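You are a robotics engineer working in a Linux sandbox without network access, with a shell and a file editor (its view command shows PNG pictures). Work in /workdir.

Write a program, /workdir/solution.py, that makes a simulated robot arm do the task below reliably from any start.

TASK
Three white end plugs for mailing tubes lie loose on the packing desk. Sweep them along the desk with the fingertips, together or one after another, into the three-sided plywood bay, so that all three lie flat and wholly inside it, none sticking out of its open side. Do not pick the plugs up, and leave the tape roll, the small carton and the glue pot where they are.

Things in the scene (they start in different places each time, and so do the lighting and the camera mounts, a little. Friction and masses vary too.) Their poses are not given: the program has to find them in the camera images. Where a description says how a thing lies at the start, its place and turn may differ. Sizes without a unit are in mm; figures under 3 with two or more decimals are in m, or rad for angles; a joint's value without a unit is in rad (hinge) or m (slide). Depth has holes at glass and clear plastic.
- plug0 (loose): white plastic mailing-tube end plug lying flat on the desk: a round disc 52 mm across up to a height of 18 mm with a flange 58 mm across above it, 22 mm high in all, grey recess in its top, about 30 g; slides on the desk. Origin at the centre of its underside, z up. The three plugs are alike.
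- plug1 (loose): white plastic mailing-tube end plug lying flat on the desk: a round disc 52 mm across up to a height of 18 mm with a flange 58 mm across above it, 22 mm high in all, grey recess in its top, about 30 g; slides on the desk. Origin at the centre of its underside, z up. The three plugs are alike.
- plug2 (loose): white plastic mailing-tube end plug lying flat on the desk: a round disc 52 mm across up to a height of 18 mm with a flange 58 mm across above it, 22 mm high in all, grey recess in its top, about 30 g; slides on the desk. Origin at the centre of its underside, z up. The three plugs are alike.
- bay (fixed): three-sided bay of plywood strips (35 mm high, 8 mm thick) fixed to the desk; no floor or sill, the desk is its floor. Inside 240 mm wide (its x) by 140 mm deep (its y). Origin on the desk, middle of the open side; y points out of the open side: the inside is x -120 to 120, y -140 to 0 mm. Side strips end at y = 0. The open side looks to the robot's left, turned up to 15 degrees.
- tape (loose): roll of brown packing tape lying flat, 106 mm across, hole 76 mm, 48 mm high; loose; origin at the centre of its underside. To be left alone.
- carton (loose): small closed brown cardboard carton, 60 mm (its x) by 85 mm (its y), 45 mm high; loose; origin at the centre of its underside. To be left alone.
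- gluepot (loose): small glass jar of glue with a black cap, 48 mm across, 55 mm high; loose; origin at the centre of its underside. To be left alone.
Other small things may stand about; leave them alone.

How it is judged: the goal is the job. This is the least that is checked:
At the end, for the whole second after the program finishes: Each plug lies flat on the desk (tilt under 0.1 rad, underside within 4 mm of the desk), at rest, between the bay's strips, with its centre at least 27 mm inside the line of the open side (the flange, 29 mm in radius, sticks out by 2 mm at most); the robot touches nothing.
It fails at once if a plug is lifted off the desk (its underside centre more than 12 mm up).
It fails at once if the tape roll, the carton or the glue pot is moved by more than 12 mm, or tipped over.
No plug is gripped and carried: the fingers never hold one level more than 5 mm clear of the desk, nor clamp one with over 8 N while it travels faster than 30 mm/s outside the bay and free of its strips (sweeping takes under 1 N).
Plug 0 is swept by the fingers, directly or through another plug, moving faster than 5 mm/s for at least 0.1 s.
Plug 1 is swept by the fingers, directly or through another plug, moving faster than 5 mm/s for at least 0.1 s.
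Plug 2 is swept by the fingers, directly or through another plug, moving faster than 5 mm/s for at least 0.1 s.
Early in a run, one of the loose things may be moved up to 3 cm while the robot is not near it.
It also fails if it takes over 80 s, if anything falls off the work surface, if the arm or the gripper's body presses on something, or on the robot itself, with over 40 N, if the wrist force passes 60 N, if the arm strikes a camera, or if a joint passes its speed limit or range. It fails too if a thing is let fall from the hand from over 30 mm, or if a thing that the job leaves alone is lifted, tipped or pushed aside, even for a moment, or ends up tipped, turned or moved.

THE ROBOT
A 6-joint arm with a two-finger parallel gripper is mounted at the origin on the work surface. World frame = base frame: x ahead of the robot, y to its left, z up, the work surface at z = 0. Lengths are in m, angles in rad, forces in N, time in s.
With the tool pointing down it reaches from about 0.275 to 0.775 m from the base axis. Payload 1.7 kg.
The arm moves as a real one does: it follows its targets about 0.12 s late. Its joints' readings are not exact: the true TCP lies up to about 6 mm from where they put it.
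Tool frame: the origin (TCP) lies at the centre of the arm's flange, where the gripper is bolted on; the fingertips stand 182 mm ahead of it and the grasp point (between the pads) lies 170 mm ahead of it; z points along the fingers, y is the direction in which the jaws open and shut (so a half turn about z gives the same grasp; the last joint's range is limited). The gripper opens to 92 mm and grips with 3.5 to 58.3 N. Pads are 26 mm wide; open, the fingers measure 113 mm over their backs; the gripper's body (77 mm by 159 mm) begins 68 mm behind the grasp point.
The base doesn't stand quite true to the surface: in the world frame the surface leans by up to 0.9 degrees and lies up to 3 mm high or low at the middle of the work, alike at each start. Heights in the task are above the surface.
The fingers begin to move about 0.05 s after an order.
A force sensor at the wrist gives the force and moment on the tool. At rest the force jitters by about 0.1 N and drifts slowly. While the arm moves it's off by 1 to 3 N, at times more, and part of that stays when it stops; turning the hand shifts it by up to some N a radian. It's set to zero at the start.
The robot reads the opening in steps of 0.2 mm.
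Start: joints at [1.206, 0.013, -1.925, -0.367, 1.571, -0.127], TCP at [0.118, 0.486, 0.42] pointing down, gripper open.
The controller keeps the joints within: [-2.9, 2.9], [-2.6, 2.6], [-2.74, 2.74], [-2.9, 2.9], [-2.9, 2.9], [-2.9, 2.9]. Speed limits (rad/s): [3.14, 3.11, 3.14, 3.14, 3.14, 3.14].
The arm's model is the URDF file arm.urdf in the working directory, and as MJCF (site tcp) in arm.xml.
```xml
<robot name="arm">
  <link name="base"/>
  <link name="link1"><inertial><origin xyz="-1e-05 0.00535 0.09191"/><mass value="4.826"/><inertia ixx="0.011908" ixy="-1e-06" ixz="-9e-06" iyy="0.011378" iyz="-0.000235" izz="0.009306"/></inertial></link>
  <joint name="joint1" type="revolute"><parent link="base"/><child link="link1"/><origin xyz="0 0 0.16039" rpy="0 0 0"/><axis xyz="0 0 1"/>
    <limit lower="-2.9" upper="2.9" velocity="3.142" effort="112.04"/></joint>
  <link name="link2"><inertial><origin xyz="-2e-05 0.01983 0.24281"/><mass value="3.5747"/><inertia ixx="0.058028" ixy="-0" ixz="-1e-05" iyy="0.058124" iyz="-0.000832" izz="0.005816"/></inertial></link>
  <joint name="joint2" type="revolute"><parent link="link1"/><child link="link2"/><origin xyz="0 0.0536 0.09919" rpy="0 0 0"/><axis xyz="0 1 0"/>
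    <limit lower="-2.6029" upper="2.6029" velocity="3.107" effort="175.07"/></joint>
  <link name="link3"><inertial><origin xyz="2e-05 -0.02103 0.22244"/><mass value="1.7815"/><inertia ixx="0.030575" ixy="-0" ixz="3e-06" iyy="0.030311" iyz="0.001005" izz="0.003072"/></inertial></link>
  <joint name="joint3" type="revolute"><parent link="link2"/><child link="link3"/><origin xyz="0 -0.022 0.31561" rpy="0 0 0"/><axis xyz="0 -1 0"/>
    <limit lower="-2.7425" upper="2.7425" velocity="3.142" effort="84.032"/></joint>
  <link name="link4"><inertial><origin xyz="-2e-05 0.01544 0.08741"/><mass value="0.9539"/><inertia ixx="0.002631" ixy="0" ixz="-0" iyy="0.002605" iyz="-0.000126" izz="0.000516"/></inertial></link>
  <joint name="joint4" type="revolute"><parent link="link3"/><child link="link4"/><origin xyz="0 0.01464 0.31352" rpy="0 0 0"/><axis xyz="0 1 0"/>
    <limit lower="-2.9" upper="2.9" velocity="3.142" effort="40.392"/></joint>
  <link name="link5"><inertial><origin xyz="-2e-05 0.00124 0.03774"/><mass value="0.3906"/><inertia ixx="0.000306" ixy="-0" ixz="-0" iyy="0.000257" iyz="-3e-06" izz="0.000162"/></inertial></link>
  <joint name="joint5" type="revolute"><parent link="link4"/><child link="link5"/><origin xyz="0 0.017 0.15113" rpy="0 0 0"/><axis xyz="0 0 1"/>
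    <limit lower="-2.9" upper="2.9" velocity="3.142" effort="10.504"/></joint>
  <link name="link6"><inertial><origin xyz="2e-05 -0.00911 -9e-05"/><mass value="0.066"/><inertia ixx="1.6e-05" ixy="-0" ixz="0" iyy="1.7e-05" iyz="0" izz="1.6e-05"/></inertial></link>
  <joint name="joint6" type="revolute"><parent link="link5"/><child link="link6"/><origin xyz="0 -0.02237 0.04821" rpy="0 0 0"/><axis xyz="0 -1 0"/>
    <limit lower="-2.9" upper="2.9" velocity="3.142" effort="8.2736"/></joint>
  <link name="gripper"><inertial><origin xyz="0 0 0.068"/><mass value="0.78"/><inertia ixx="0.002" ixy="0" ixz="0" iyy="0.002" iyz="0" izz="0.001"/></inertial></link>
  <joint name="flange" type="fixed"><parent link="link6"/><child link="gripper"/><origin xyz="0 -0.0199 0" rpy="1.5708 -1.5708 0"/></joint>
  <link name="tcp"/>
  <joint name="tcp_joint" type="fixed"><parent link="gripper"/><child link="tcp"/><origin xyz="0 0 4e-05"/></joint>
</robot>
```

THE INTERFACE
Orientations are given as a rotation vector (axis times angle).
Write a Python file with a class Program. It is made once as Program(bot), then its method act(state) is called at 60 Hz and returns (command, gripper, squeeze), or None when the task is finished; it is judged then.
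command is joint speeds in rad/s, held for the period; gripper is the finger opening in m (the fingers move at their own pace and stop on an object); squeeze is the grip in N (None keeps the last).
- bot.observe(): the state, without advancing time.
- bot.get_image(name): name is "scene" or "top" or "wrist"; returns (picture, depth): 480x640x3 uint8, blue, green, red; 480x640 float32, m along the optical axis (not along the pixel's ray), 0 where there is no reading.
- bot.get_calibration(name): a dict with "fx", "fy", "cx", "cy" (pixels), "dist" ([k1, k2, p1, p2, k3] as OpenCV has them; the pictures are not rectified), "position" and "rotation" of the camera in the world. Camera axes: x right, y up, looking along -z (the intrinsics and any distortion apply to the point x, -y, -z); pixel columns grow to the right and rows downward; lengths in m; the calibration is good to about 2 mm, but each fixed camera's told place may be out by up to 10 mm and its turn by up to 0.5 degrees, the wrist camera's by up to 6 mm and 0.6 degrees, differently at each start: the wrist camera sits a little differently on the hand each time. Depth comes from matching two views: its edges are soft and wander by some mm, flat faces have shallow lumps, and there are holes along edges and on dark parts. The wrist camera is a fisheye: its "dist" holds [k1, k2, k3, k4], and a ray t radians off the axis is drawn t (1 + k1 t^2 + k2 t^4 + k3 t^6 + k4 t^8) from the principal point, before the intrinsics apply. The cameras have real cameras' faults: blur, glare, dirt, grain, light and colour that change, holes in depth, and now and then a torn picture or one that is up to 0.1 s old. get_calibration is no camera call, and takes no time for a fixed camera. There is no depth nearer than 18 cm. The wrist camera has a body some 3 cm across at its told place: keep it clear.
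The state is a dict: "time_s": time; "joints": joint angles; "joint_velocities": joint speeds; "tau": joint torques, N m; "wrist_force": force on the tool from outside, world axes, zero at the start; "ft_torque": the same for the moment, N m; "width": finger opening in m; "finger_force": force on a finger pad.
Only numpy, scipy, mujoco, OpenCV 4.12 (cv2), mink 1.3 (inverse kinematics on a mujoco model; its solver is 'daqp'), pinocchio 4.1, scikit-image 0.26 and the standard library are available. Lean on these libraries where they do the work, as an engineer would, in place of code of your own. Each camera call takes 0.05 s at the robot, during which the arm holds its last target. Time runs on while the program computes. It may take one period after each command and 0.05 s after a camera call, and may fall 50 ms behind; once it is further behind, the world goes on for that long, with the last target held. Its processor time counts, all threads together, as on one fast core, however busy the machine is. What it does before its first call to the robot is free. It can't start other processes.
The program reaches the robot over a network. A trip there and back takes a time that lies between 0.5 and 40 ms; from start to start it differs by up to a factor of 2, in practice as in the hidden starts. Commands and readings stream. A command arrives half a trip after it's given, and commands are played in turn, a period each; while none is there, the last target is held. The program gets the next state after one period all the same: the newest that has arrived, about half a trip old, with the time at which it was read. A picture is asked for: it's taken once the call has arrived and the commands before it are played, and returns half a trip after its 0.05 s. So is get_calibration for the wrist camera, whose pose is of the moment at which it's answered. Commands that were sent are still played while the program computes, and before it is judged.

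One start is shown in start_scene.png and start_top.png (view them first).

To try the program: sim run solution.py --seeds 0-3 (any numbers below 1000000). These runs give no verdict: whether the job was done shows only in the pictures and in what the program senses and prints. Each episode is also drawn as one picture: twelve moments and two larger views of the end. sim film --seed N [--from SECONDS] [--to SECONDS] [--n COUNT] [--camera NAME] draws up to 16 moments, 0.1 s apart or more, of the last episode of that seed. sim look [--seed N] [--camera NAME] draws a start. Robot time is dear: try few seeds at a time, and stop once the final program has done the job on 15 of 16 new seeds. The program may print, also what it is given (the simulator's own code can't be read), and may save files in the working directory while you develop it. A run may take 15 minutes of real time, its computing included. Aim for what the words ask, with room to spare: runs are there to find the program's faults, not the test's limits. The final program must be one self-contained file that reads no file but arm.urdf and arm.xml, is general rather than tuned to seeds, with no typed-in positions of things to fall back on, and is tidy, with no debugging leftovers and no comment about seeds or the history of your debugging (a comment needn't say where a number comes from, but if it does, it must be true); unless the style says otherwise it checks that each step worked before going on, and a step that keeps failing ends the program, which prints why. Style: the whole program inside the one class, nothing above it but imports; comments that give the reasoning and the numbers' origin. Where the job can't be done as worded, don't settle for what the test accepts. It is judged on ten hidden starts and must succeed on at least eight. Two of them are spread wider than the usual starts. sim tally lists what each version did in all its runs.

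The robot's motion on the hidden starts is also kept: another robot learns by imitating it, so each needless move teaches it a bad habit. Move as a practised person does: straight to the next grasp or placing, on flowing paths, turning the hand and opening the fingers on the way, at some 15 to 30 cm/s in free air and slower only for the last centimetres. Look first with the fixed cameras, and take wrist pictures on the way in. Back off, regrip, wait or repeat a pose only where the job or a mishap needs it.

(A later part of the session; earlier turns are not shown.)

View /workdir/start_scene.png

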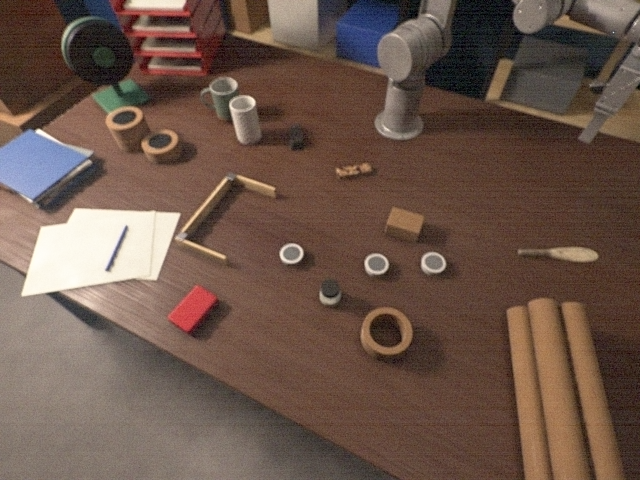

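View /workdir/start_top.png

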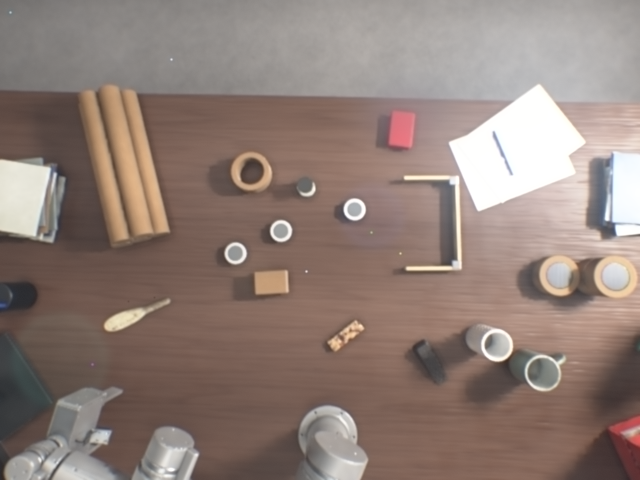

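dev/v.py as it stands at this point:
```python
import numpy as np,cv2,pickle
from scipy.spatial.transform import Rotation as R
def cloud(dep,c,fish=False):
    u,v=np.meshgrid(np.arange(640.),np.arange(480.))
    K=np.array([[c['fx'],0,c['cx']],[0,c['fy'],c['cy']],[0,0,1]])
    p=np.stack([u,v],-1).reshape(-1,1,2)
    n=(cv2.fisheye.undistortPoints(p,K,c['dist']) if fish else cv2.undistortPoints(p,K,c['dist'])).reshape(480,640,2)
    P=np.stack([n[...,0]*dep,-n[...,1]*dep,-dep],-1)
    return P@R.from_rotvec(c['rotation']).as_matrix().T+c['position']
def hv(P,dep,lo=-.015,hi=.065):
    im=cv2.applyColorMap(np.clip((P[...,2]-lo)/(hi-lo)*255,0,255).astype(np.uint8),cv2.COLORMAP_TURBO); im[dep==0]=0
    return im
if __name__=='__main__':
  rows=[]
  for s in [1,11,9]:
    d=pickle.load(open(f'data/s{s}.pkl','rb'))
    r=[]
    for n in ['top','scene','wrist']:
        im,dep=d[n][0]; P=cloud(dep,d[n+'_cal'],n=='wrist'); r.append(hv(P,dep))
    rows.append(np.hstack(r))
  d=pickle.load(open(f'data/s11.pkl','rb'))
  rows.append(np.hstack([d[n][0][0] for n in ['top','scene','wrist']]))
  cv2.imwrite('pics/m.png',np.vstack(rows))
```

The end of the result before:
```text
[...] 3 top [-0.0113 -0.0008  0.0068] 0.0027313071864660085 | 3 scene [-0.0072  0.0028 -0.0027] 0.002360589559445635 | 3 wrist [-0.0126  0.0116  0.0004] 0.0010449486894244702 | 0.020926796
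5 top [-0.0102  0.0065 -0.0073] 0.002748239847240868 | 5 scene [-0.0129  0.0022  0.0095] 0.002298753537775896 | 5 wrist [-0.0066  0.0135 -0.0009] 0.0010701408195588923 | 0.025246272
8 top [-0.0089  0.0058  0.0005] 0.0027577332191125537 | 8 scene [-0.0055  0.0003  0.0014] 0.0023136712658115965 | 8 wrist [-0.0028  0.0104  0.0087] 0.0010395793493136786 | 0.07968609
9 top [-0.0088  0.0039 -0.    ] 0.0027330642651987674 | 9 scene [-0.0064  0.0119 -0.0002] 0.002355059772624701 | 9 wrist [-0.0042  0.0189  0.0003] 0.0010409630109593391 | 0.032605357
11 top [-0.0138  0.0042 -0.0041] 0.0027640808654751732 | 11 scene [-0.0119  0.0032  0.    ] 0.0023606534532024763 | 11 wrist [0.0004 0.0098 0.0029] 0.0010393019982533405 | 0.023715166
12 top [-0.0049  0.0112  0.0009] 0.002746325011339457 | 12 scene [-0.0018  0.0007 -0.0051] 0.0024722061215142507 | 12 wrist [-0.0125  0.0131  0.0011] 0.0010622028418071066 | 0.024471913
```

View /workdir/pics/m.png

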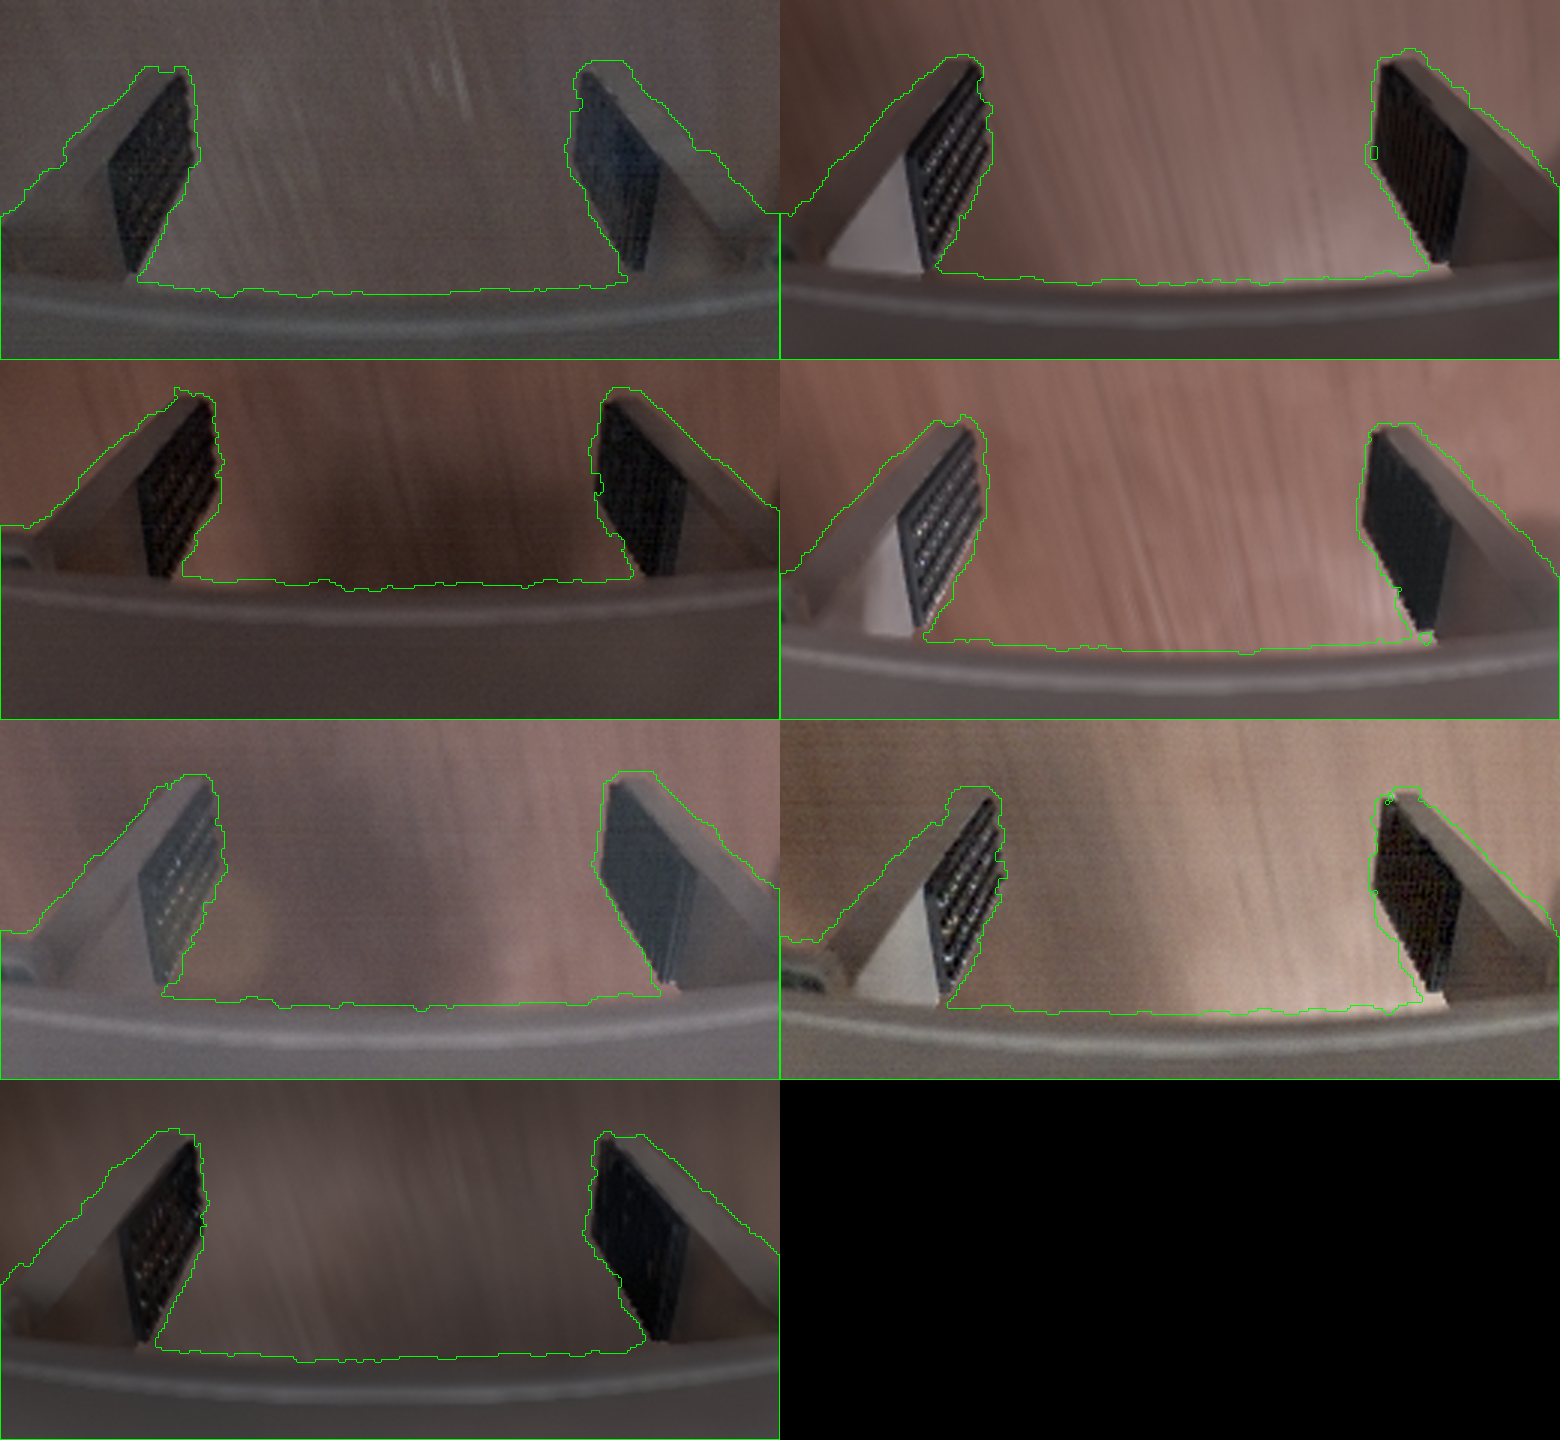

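```bash
cd /workdir; cat > dev/exp.py <<'E'
import numpy as np, pickle, time, os, mujoco, cv2
from scipy.spatial.transform import Rotation as R
class Program:
    def __init__(s,bot):
        s.bot=bot; s.m=mujoco.MjModel.from_xml_path('arm.xml'); s.d=mujoco.MjData(s.m)
        s.g=s.job(); s.log=[]; s.pics=[]; s.w=.092; s.q=None; s.touch=[]
    def fk(s,q):
        s.d.qpos[:]=q; mujoco.mj_kinematics(s.m,s.d); mujoco.mj_comPos(s.m,s.d)
        return s.d.site_xpos[0].copy(), s.d.site_xmat[0].reshape(3,3).copy()
    def act(s,st):
        s.st=st
        if s.q is None:
            s.q=st['joints'].copy(); p,r=s.fk(s.q); s.x=np.r_[p+.182*r[:,2],np.arctan2(r[1,0],r[0,0])]
        s.log.append((st,s.q.copy(),s.x.copy()))
        try: next(s.g)
        except StopIteration:
            pickle.dump(dict(log=s.log,pics=s.pics,touch=s.touch),open('/workdir/data/exp.pkl','wb')); return None
        c,n=np.cos(s.x[3]),np.sin(s.x[3]); Rd=np.array([[c,n,0],[n,-c,0],[0,0,-1]]); q=s.q.copy()
        for i in range(2):
            p,r=s.fk(q); J=np.zeros((6,6)); mujoco.mj_jacSite(s.m,s.d,J[:3],J[3:],0)
            q+=np.linalg.solve(J,np.r_[s.x[:3]+[0,0,.182]-p,R.from_matrix(Rd@r.T).as_rotvec()])
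        v=(q-s.q)*60; s.q=q
        return v,s.w,10.
    def pic(s,n,tag):
        a=s.bot.observe(); im=s.bot.get_image(n); b=s.bot.observe()
        s.pics.append(dict(n=n,tag=tag,a=a,b=b,im=im,cal=s.bot.get_calibration(n) if (n!='wrist' or tag=='start') else None)); return s.pics[-1]
    def go(s,g,T,at=()):
        a=s.x.copy(); N=int(T*60)
        for i in range(1,N+1):
            u=i/N; s.x=a+(np.array(g)-a)*u**3*(10-15*u+6*u*u)
            if i in [int(f*N) for f in at]: s.pic('wrist','move')
            yield
    def wait(s,T):
        for i in range(int(T*60)): yield
    def job(s):
        t=s.pic('top','start'); s.pic('scene','start')
        for i in range(3): s.pic('wrist','start')
        c=t['cal']; dep=t['im'][1]; u,v=np.meshgrid(np.arange(640.),np.arange(480.))
        P=np.stack([(u-c['cx'])/c['fx']*dep,-(v-c['cy'])/c['fy']*dep,-dep],-1)@R.from_rotvec(c['rotation']).as_matrix().T+c['position']
        z=cv2.blur(np.where(dep>0,P[...,2],0),(5,5)); reg=(abs(P[...,0]-.48)<.1)&(abs(P[...,1]-.08)<.17)&(dep>0)
        dt=cv2.distanceTransform((z<np.median(z[reg])+.011).astype(np.uint8),cv2.DIST_L2,5)*reg
        k=np.unravel_index(dt.argmax(),dt.shape); xy=P[k][:2]; print(xy,dt.max()*2.8)
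        s.w=.04; h=-np.pi/2
        yield from s.go([.48,.25,.11,h],2.8,(.6,.75,.9))
        yield from s.wait(.4); s.pic('wrist','still'); s.pic('top','mid')
        yield from s.go([.48,-.03,.11,h],1.8,(.3,.5,.7))
        yield from s.wait(.4); s.pic('wrist','still'); s.pic('scene','mid')
        yield from s.go([*xy,.11,h],1.2)
        yield from s.wait(.3); s.pic('wrist','still')
        yield from s.go([*xy,.013,h],1.0,(.3,.5))
        yield from s.wait(.3); f0=s.st['wrist_force'][2]; s.pic('wrist','low'); s.pic('scene','low')
        while s.st['wrist_force'][2]-f0<2.5 and s.x[2]>-.015:
            s.x[2]-=.008/60; yield
        p,r=s.fk(s.st['joints']); s.touch=p+.182*r[:,2]; print('touch',s.touch,s.st['time_s'])
        yield from s.go([*xy,.11,h],.8)
        s.pic('top','end'); s.pic('scene','end')
E
for s in 1 11 5 12; do sim run dev/exp.py --seeds $s-$s; mv data/exp.pkl data/e$s.pkl; done; ls pics
```

```text
seed 1: ran (12.92 s, 0.1 s of it while the program computed)
  peaks (forces smoothed over 0.04 s; joint_speed as a share of its limit): {'wrist_N': 25.66, 'joint_speed': 0.42}
  printed:
    [0.51646596 0.09328438] 171.6856
    touch [0.51692243 0.09334533 0.00359304] 10.625
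seed 1 drawn, picture: /workdir/pics/film_8_1.png
1 run
seed 11: ran (12.97 s, 0.07 s of it while the program computed)
  peaks (forces smoothed over 0.04 s; joint_speed as a share of its limit): {'wrist_N': 20.81, 'joint_speed': 0.42}
  printed:
    [0.57009315 0.07004318] 140.4645
    touch [0.57055179 0.07002885 0.00323226] 10.6833
seed 11 drawn, picture: /workdir/pics/film_9_11.png
1 run
seed 5: ran (12.87 s, 0.09 s of it while the program computed)
  peaks (forces smoothed over 0.04 s; joint_speed as a share of its limit): {'wrist_N': 34.66, 'joint_speed': 0.42}
  printed:
    [0.38785736 0.06719274] 129.81581
    touch [0.38833901 0.06719363 0.00389447] 10.5833
seed 5 drawn, picture: /workdir/pics/film_10_5.png
1 run
seed 12: ran (12.82 s, 0.07 s of it while the program computed)
  peaks (forces smoothed over 0.04 s; joint_speed as a share of its limit): {'wrist_N': 34.7, 'joint_speed': 0.42}
  printed:
    [0.38309652 0.08040391] 146.61581
    touch [0.38357619 0.08041503 0.00401759] 10.5333
seed 12 drawn, picture: /workdir/pics/film_11_12.png
1 run
film_10_5.png
film_11_12.png
film_8_1.png
film_9_11.png
look_1.png
look_10.png
look_11.png
look_12.png
look_2.png
look_3.png
look_4.png
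look_5.png
look_6.png
look_7.png
look_8.png
look_9.png
m.png
```

View /workdir/pics/film_8_1.png

```bash
cd /workdir; cat > dev/b.py <<'E'
import sys; sys.path.insert(0,'dev')
from v import *
import mujoco
m=mujoco.MjModel.from_xml_path('arm.xml'); D=mujoco.MjData(m)
np.set_printoptions(precision=4,suppress=True,linewidth=150)
def fk(q):
    D.qpos[:]=q; mujoco.mj_kinematics(m,D); return D.site_xpos[0].copy(),D.site_xmat[0].reshape(3,3).copy()
def plane(P):
    A=np.c_[P[:,:2]-[.48,0],np.ones(len(P))]; k=np.abs(P[:,2])<.04
    for t in [.012,.006,.003,.003]:
        c=np.linalg.lstsq(A[k],P[k,2],rcond=None)[0]; k=np.abs(A@c-P[:,2])<t
    return c
if __name__=='__main__':
  rows=[];rows2=[]
  for s in [1,11,5,12]:
    e=pickle.load(open(f'data/e{s}.pkl','rb'))
    w0=[p for p in e['pics'] if p['n']=='wrist'][0]; p0,r0=fk(w0['a']['joints']); c=w0['cal']
    mp=r0.T@(c['position']-p0); mr=r0.T@R.from_rotvec(c['rotation']).as_matrix()
    r=[]
    for p in e['pics']:
        if p['n']=='wrist' and p['tag']in('still','low'):
            pp,rr=fk(p['b']['joints']); cc=dict(c,position=pp+rr@mp,rotation=R.from_matrix(rr@mr).as_rotvec())
            P=cloud(p['im'][1],cc,True); Q=P[p['im'][1]>0]; Q=Q[np.hypot(*(Q[:,:2]-cc['position'][:2]).T)<.22]
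            if p['tag']=='still':
              pl=plane(Q); print(s,pl,'at touch',pl@np.r_[e['touch'][:2]-[.48,0],1],e['touch'][2],p['b']['time_s']-p['a']['time_s'])
            if len(r)<4 and (len(r)>0 or s==1): r+=[p['im'][0],hv(P,p['im'][1])]
            elif len(r)==0: r+=[p['im'][0],hv(P,p['im'][1])]
            if p['tag']=='low': r[2]=p['im'][0]
    rows.append(np.hstack(r[:3]))
    t=[p['im'][0][60:400,120:560] for p in e['pics'] if p['n']=='top']; rows2.append(np.hstack(t))
    print('sag',e['log'][-1][0]['joints']-e['log'][-1][1], e['log'][195][0]['joints']-e['log'][195][1])
    if s==1:
      for st,q,x in e['log'][-75:-30:2]:
        pp,rr=fk(st['joints']); print(round(st['time_s'],3),x[2].round(4),(pp+.182*rr[:,2])[2].round(4),st['wrist_force'])
  cv2.imwrite('pics/m.png',np.vstack(rows));cv2.imwrite('pics/m2.png',np.vstack(rows2))
E
python dev/b.py
```

View /workdir/pics/m.png

View /workdir/pics/m2.png

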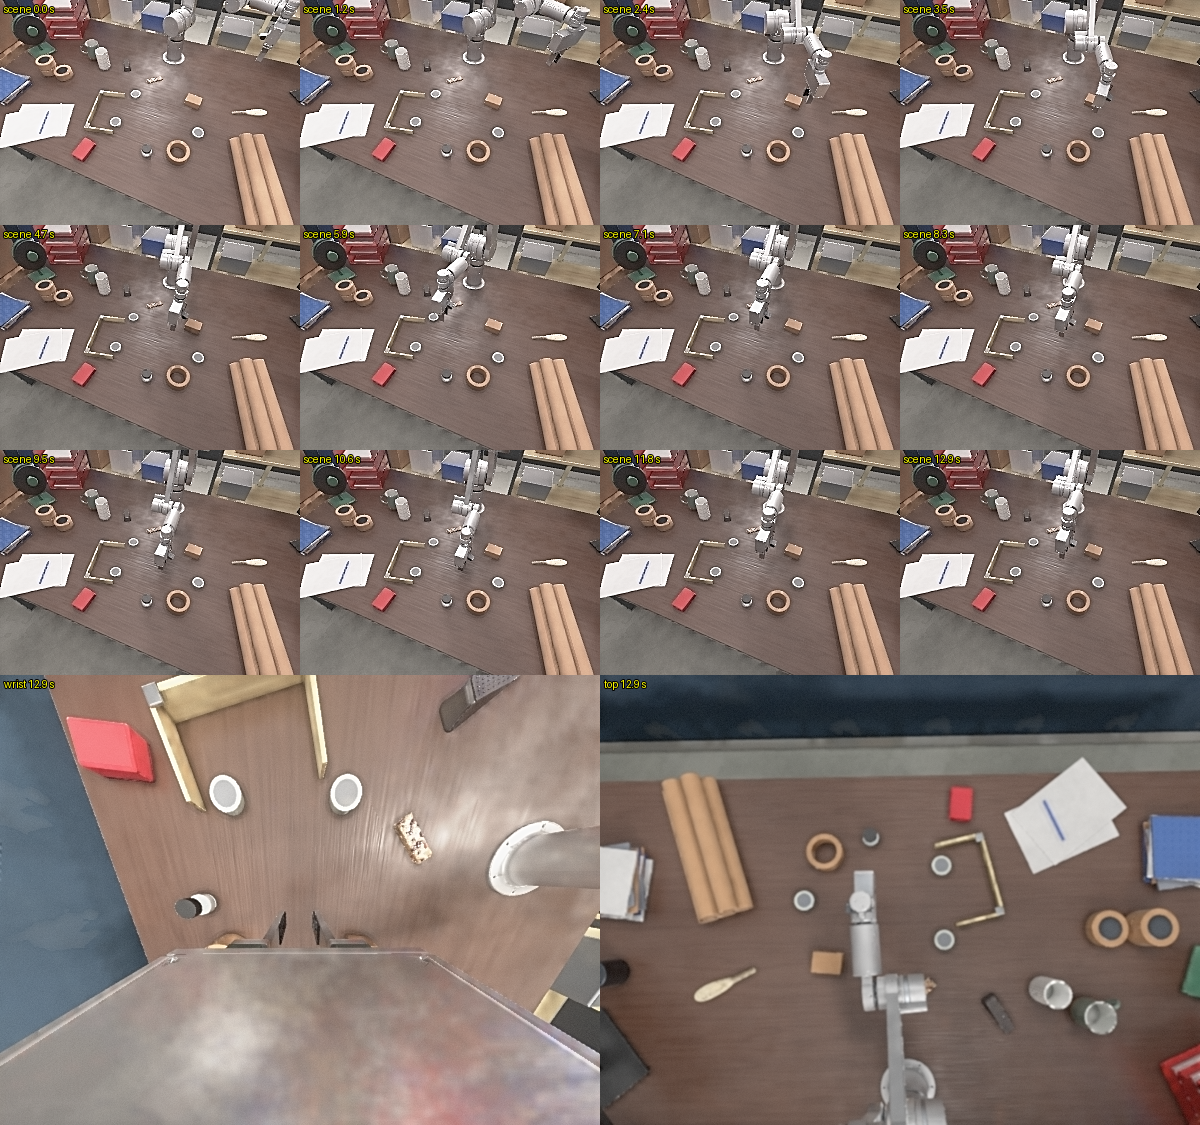

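```text
1 [-0.002   0.0121  0.0019] at touch 0.0029918973819881263 0.0035930432507117194 0.058399999999999785
1 [-0.0008  0.0081  0.0032] at touch 0.003896738781055077 0.0035930432507117194 0.05000000000000071
1 [-0.0008  0.01    0.0028] at touch 0.0036866670159840975 0.0035930432507117194 0.04999999999999982
sag [ 0.0001  0.0116 -0.0016 -0.0196 -0.      0.    ] [ 0.0002 -0.0005  0.0005 -0.0002  0.      0.0001]
10.192 0.0057 0.007 [-5.773   6.7615  0.2351]
10.225 0.0054 0.0068 [-5.8108  6.3272  0.1021]
10.258 0.0051 0.0065 [-5.7211  6.482   0.1516]
10.292 0.0049 0.0062 [-5.4869  6.2285  0.0883]
10.325 0.0046 0.006 [-5.7979  6.2422  0.2776]
10.358 0.0043 0.0057 [-5.8707  6.4415  0.1433]
10.392 0.0041 0.0054 [-5.9877  6.4044 -0.0287]
10.425 0.0038 0.0051 [-5.9445  6.5257  0.3095]
10.458 0.0035 0.0049 [-5.9201  6.6095  0.2019]
10.492 0.0033 0.0046 [-5.8661  6.4522  0.0293]
10.525 0.003 0.0043 [-6.1672  6.3976  0.1038]
10.558 0.0027 0.0041 [-5.9394  6.3843 -0.195 ]
10.592 0.0025 0.0038 [-5.861   6.5449 -0.0886]
10.625 0.0022 0.0036 [-8.9974  5.9615  5.6607]
10.658 0.0023 0.0035 [-20.4118   4.6666  19.393 ]
10.692 0.0027 0.0035 [-23.4629   4.0123  21.9837]
10.725 0.0039 0.0035 [-22.416    4.0954  20.5617]
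10.758 0.006 0.0035 [-22.0975   4.2329  20.3174]
10.792 0.0092 0.0035 [-20.9788   4.3443  18.7393]
10.825 0.0134 0.0037 [-6.0119  6.8863  0.0497]
10.858 0.0186 0.0043 [-6.1097  6.8573 -0.3813]
10.892 0.0248 0.0058 [-6.23    6.7212 -1.3743]
10.925 0.0319 0.0088 [-5.6762  6.4113 -0.9593]
11 [-0.0127  0.0112 -0.0002] at touch -0.0005356213456756736 0.003232261729536945 0.04999999999999982
11 [-0.0115  0.0074  0.0008] at touch 0.00030195643889388253 0.003232261729536945 0.04999999999999982
11 [-0.0115  0.0088  0.0014] at touch 0.000973938980287016 0.003232261729536945 0.04999999999999982
sag [ 0.0001  0.01   -0.0014 -0.0174 -0.0002 -0.    ] [ 0.0001 -0.0005  0.0005 -0.0002  0.      0.0001]
5 [-0.0047  0.0091  0.0008] at touch 0.00180620234779171 0.0038944685926687317 0.04999999999999982
5 [-0.0039  0.0051  0.0011] at touch 0.0018159518308056332 0.0038944685926687317 0.04999999999999982
5 [-0.0039  0.0067  0.0013] at touch 0.002055432750149797 0.0038944685926687317 0.058399999999999785
sag [ 0.      0.0166 -0.0029 -0.0287  0.      0.    ] [ 0.0001 -0.0005  0.0005 -0.0002  0.      0.0001]
12 [0.001  0.0109 0.005 ] at touch 0.0057591305083259485 0.0040175921329105024 0.04999999999999982
12 [0.0019 0.0071 0.0059] at touch 0.006282103047910636 0.0040175921329105024 0.058399999999999785
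12 [0.0017 0.0087 0.0063] at touch 0.006841561291734222 0.0040175921329105024 0.04999999999999982
sag [ 0.0002  0.0167 -0.0029 -0.0289 -0.0003 -0.    ] [ 0.0002 -0.0005  0.0005 -0.0003  0.      0.0001]
```

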